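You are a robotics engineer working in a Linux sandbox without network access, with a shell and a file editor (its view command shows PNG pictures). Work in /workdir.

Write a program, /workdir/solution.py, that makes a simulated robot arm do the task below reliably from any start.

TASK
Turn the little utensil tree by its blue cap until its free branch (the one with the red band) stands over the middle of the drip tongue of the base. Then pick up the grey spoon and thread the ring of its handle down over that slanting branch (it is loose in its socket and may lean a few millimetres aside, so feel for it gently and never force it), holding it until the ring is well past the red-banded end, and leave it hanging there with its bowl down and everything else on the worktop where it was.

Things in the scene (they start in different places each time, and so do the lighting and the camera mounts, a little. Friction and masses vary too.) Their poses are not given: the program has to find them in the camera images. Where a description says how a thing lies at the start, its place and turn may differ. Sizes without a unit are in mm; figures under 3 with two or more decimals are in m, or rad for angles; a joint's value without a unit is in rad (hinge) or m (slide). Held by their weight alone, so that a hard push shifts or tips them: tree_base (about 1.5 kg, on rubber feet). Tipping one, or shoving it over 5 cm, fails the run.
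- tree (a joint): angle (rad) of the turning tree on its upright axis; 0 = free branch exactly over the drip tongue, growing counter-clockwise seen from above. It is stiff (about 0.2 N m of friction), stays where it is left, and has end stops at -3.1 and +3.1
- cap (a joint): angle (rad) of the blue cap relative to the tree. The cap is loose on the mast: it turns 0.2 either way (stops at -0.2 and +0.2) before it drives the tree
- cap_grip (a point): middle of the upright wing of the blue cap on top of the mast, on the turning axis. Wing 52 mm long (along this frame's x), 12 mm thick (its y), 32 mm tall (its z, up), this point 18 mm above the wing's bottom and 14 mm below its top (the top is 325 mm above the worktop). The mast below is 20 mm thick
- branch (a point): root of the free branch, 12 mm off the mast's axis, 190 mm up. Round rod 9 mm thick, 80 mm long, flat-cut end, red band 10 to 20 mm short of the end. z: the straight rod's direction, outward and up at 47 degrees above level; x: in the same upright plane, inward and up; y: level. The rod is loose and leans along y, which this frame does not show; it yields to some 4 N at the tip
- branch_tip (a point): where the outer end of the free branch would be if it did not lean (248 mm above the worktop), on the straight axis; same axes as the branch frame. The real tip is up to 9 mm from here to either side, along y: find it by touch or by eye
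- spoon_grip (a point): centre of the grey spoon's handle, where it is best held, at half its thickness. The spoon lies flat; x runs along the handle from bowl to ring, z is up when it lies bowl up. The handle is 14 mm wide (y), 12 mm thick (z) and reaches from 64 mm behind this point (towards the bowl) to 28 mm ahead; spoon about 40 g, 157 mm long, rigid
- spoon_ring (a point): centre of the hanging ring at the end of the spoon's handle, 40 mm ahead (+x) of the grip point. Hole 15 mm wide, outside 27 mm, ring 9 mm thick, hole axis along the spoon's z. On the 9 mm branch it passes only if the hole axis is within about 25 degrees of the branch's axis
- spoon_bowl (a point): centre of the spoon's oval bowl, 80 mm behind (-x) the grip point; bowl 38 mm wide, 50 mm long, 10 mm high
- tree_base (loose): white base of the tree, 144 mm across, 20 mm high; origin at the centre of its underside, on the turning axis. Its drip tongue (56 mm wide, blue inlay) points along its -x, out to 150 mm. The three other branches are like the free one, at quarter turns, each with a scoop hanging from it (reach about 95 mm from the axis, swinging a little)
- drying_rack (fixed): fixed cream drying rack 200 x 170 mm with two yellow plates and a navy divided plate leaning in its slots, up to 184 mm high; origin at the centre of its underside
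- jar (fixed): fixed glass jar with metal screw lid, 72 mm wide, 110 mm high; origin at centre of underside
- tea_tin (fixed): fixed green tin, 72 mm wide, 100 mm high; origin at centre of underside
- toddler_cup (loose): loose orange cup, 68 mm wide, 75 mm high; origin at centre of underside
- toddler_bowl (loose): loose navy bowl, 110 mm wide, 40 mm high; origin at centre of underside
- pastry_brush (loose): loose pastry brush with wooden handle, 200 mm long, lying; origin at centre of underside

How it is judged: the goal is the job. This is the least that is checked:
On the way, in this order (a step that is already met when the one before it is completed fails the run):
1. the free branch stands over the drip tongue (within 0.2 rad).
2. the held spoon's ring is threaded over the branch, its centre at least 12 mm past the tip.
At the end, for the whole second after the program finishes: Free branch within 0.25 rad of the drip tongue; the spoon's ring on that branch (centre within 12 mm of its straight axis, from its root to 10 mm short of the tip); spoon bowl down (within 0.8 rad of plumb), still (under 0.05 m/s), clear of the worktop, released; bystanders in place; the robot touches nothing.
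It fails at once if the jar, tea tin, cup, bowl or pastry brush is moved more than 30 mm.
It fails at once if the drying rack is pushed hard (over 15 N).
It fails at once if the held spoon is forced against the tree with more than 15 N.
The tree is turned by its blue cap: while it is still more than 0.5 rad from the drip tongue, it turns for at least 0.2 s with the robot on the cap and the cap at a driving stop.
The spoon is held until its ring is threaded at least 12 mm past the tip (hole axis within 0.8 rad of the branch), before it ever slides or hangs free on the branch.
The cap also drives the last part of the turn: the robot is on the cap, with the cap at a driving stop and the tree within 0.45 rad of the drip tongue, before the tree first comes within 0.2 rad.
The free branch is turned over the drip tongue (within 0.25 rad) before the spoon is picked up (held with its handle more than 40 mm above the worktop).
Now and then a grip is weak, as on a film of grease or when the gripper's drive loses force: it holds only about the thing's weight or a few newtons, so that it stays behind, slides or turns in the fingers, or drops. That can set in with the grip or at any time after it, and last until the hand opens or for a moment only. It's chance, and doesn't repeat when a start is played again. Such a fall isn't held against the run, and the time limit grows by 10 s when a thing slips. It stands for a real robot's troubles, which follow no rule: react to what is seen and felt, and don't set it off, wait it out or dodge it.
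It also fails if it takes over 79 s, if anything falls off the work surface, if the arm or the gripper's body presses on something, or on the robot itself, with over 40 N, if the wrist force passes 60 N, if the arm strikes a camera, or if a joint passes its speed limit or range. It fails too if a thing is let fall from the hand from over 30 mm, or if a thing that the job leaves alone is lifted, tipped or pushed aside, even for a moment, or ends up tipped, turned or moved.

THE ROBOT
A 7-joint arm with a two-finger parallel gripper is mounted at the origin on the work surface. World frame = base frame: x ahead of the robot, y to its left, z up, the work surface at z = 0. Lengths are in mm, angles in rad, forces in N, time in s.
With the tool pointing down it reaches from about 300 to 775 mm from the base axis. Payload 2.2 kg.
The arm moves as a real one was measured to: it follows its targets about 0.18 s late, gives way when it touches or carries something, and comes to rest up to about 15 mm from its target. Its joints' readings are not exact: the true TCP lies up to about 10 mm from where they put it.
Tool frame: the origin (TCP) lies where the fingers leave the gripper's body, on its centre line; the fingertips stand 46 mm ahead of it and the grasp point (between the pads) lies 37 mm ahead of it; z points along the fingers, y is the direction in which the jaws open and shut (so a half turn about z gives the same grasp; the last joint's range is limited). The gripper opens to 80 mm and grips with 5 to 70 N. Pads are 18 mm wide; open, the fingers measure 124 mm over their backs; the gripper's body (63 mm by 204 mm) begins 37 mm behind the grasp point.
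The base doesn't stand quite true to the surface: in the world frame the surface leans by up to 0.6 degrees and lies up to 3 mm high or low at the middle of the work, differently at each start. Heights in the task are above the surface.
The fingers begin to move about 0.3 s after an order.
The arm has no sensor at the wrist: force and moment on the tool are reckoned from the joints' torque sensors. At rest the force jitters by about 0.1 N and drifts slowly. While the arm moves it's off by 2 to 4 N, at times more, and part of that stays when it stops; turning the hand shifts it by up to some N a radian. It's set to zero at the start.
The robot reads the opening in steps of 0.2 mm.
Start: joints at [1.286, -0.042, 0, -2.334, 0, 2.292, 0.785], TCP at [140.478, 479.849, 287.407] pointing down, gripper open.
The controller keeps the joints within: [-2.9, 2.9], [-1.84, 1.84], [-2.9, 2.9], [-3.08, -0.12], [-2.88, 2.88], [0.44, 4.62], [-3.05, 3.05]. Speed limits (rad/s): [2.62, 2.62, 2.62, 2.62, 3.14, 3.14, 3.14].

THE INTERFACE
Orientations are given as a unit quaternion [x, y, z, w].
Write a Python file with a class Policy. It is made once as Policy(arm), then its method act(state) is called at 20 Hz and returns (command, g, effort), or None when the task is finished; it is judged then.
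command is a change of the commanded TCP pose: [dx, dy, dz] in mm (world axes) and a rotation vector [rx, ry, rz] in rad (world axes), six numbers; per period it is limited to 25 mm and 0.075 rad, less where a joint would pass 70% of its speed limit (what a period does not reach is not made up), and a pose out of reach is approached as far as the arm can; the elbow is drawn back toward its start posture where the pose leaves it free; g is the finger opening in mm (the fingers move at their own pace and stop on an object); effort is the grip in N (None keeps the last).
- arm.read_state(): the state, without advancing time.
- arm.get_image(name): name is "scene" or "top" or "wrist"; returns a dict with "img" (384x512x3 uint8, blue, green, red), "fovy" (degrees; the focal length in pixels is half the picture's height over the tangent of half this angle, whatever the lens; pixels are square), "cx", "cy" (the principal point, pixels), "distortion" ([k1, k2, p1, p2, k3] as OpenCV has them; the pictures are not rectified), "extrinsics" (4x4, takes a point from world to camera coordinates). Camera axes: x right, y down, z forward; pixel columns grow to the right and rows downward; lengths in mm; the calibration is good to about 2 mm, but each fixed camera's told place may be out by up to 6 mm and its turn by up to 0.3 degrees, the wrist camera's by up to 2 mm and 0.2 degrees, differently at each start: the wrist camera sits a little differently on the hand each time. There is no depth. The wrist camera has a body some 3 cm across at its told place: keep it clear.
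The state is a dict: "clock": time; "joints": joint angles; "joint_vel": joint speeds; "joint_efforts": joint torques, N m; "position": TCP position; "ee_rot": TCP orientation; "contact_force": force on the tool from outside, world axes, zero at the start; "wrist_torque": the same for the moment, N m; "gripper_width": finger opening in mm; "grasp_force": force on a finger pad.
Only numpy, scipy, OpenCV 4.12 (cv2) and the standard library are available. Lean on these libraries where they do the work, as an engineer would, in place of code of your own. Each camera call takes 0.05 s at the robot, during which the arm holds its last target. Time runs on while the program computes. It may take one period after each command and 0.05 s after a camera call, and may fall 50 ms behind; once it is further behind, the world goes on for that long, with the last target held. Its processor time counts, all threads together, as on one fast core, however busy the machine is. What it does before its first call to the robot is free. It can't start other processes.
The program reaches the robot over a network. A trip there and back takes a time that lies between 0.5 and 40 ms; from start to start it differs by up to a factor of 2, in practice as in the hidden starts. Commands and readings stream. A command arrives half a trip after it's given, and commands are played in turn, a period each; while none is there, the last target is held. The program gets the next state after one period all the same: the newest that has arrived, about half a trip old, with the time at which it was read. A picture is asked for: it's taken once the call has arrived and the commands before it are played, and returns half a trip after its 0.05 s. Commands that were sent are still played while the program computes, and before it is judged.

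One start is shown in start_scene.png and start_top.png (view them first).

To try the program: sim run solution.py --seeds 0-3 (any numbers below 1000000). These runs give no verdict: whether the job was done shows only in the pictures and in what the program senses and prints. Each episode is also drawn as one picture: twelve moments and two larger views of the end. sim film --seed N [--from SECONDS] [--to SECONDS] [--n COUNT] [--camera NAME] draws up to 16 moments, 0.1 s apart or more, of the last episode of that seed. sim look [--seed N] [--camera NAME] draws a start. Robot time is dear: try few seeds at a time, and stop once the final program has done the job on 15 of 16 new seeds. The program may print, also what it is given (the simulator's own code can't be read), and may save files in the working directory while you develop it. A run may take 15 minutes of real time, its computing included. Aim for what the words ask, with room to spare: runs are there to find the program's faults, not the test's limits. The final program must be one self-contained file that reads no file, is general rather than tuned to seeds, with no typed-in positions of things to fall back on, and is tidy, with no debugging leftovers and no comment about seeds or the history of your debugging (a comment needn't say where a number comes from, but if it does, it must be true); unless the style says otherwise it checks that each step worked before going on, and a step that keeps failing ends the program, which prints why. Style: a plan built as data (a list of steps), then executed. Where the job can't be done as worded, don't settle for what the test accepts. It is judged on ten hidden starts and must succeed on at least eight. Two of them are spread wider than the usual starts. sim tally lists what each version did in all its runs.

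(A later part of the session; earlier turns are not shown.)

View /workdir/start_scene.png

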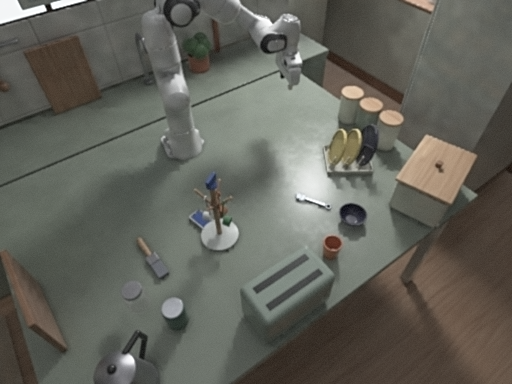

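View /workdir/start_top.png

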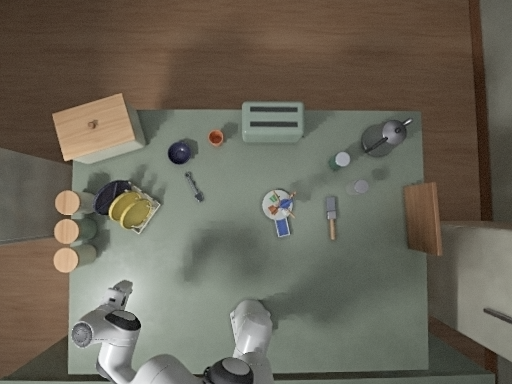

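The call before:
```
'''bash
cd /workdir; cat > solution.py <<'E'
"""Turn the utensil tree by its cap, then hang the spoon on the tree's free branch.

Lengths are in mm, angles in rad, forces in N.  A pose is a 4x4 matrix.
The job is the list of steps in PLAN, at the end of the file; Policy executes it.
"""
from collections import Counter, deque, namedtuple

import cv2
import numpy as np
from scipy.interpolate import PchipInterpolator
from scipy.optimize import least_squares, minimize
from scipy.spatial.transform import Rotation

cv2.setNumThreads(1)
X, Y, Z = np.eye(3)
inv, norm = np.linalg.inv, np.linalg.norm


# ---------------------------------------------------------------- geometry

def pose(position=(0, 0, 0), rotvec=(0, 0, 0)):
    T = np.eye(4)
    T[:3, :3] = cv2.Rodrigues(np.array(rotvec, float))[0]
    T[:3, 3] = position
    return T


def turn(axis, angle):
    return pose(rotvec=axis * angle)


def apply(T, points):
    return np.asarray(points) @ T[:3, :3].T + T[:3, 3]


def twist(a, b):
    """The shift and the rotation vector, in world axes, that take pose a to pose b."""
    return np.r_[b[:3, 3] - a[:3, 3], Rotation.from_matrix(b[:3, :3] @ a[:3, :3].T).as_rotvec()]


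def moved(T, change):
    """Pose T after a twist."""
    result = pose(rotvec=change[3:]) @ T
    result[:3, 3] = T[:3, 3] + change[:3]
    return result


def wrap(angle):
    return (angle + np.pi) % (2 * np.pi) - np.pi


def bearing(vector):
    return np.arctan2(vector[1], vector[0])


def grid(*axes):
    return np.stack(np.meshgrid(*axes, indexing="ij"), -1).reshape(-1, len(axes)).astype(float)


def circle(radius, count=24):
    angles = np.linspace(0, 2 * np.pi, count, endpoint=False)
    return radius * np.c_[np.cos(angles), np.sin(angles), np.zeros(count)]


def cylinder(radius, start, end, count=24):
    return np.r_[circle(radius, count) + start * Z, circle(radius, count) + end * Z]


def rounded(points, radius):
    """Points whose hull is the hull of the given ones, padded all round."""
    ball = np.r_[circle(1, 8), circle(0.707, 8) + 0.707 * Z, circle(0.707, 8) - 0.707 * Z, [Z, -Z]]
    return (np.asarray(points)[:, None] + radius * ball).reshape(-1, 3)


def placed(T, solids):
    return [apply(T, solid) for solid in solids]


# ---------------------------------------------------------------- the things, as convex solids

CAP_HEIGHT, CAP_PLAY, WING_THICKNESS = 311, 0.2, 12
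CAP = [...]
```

View /workdir/m.png

```text
5 0.89 4 push 36.0 [ 0. 80.] -0.42 0.90 0.03
6 0.87 4 push 19.0 [ -0. -80.] 0.06 0.86 0.02
7 0.90 4 push 36.0 [  0. -50.] -0.15 0.86 0.03
8 0.89 4 push 38.0 [ 0. 50.] 0.01 0.86 0.03
9 0.89 4 carry 18.0 [-50.  50.] 0.91 0.82 0.03
10 0.85 4 direct 39.0 False 0.77 0.82 0.00
11 0.91 4 carry 26.0 [-50.   0.] 1.33 0.84 0.04
12 0.89 4 push 13.0 [ -0. -80.] 0.25 0.83 0.02
16 0.89 4 push 41.0 [  0. -50.] -0.24 0.84 0.03
18 0.91 4 push 7.0 [   0. -120.] -0.32 0.86 0.02
20 0.90 4 carry 18.0 [-50.   0.] 1.12 0.83 0.02
21 0.91 4 push 19.0 [  0. -80.] 0.09 0.84 0.03
22 0.89 4 push 27.0 [  0. -50.] 2.30 0.83 0.03
24 0.91 4 push 26.0 [  0. -80.] -0.39 0.84 0.03
28 0.90 4 carry 17.0 [-100.  -50.] 1.57 0.85 0.02
32 0.87 4 none None None None 0.85 0.02
36 0.88 4 push 47.0 [ -0. -50.] -0.02 0.85 0.03
37 0.91 4 push 21.0 [ 0. 80.] -0.62 0.84 0.03
41 0.92 4 carry 13.0 [-50. -50.] 0.82 0.87 0.03
49 0.85 4 carry 27.0 [-50.  50.] 0.75 0.85 0.03
51 0.89 4 carry 33.0 [-50.  -0.] 0.39 0.85 0.04
53 0.90 4 push 39.0 [  0. -50.] -0.05 0.85 0.04
54 0.82 4 direct 25.0 False 1.10 0.90 0.00
56 0.86 4 push 44.0 [ -0. -50.] 0.17 0.87 0.03
57 0.91 4 push 43.0 [  0. -50.] -0.14 0.87 0.03
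60 0.89 4 push 39.0 [  0. -80.] 2.43 0.87 0.04
63 0.86 4 none None None None 0.85 0.02
67 0.88 4 push 11.0 [  0. -80.] -0.01 0.81 0.02
70 0.87 4 push 20.0 [ -0. -80.] 0.38 0.81 0.03
74 0.91 4 push 24.0 [  0. -50.] -0.12 0.81 0.04
76 0.90 4 push 19.0 [ -0. -80.] 0.07 0.80 0.02
79 0.80 4 direct 27.0 False 1.19 0.81 0.00
80 0.70 4 none None None None 0.78 0.00
82 0.90 4 carry 28.0 [-50.  50.] 1.34 0.80 0.03
83 0.87 4 push 30.0 [  0. -50.] 2.67 0.78 0.03
84 0.90 4 push 36.0 [  0. -50.] -0.18 0.80 0.03
89 0.87 4 none None None None 0.81 0.01
90 0.87 4 push 35.0 [ -0. -50.] 0.27 0.82 0.03
91 0.91 4 push 36.0 [-0. 80.] -0.37 0.82 0.02
94 0.92 4 push 20.0 [  0. -80.] -0.25 0.85 0.03
95 0.85 4 carry 28.0 [-150.    0.] 1.67 0.82 0.02
Counter({'direct': 62, 'push': 25, 'carry': 9, 'none': 4})
```

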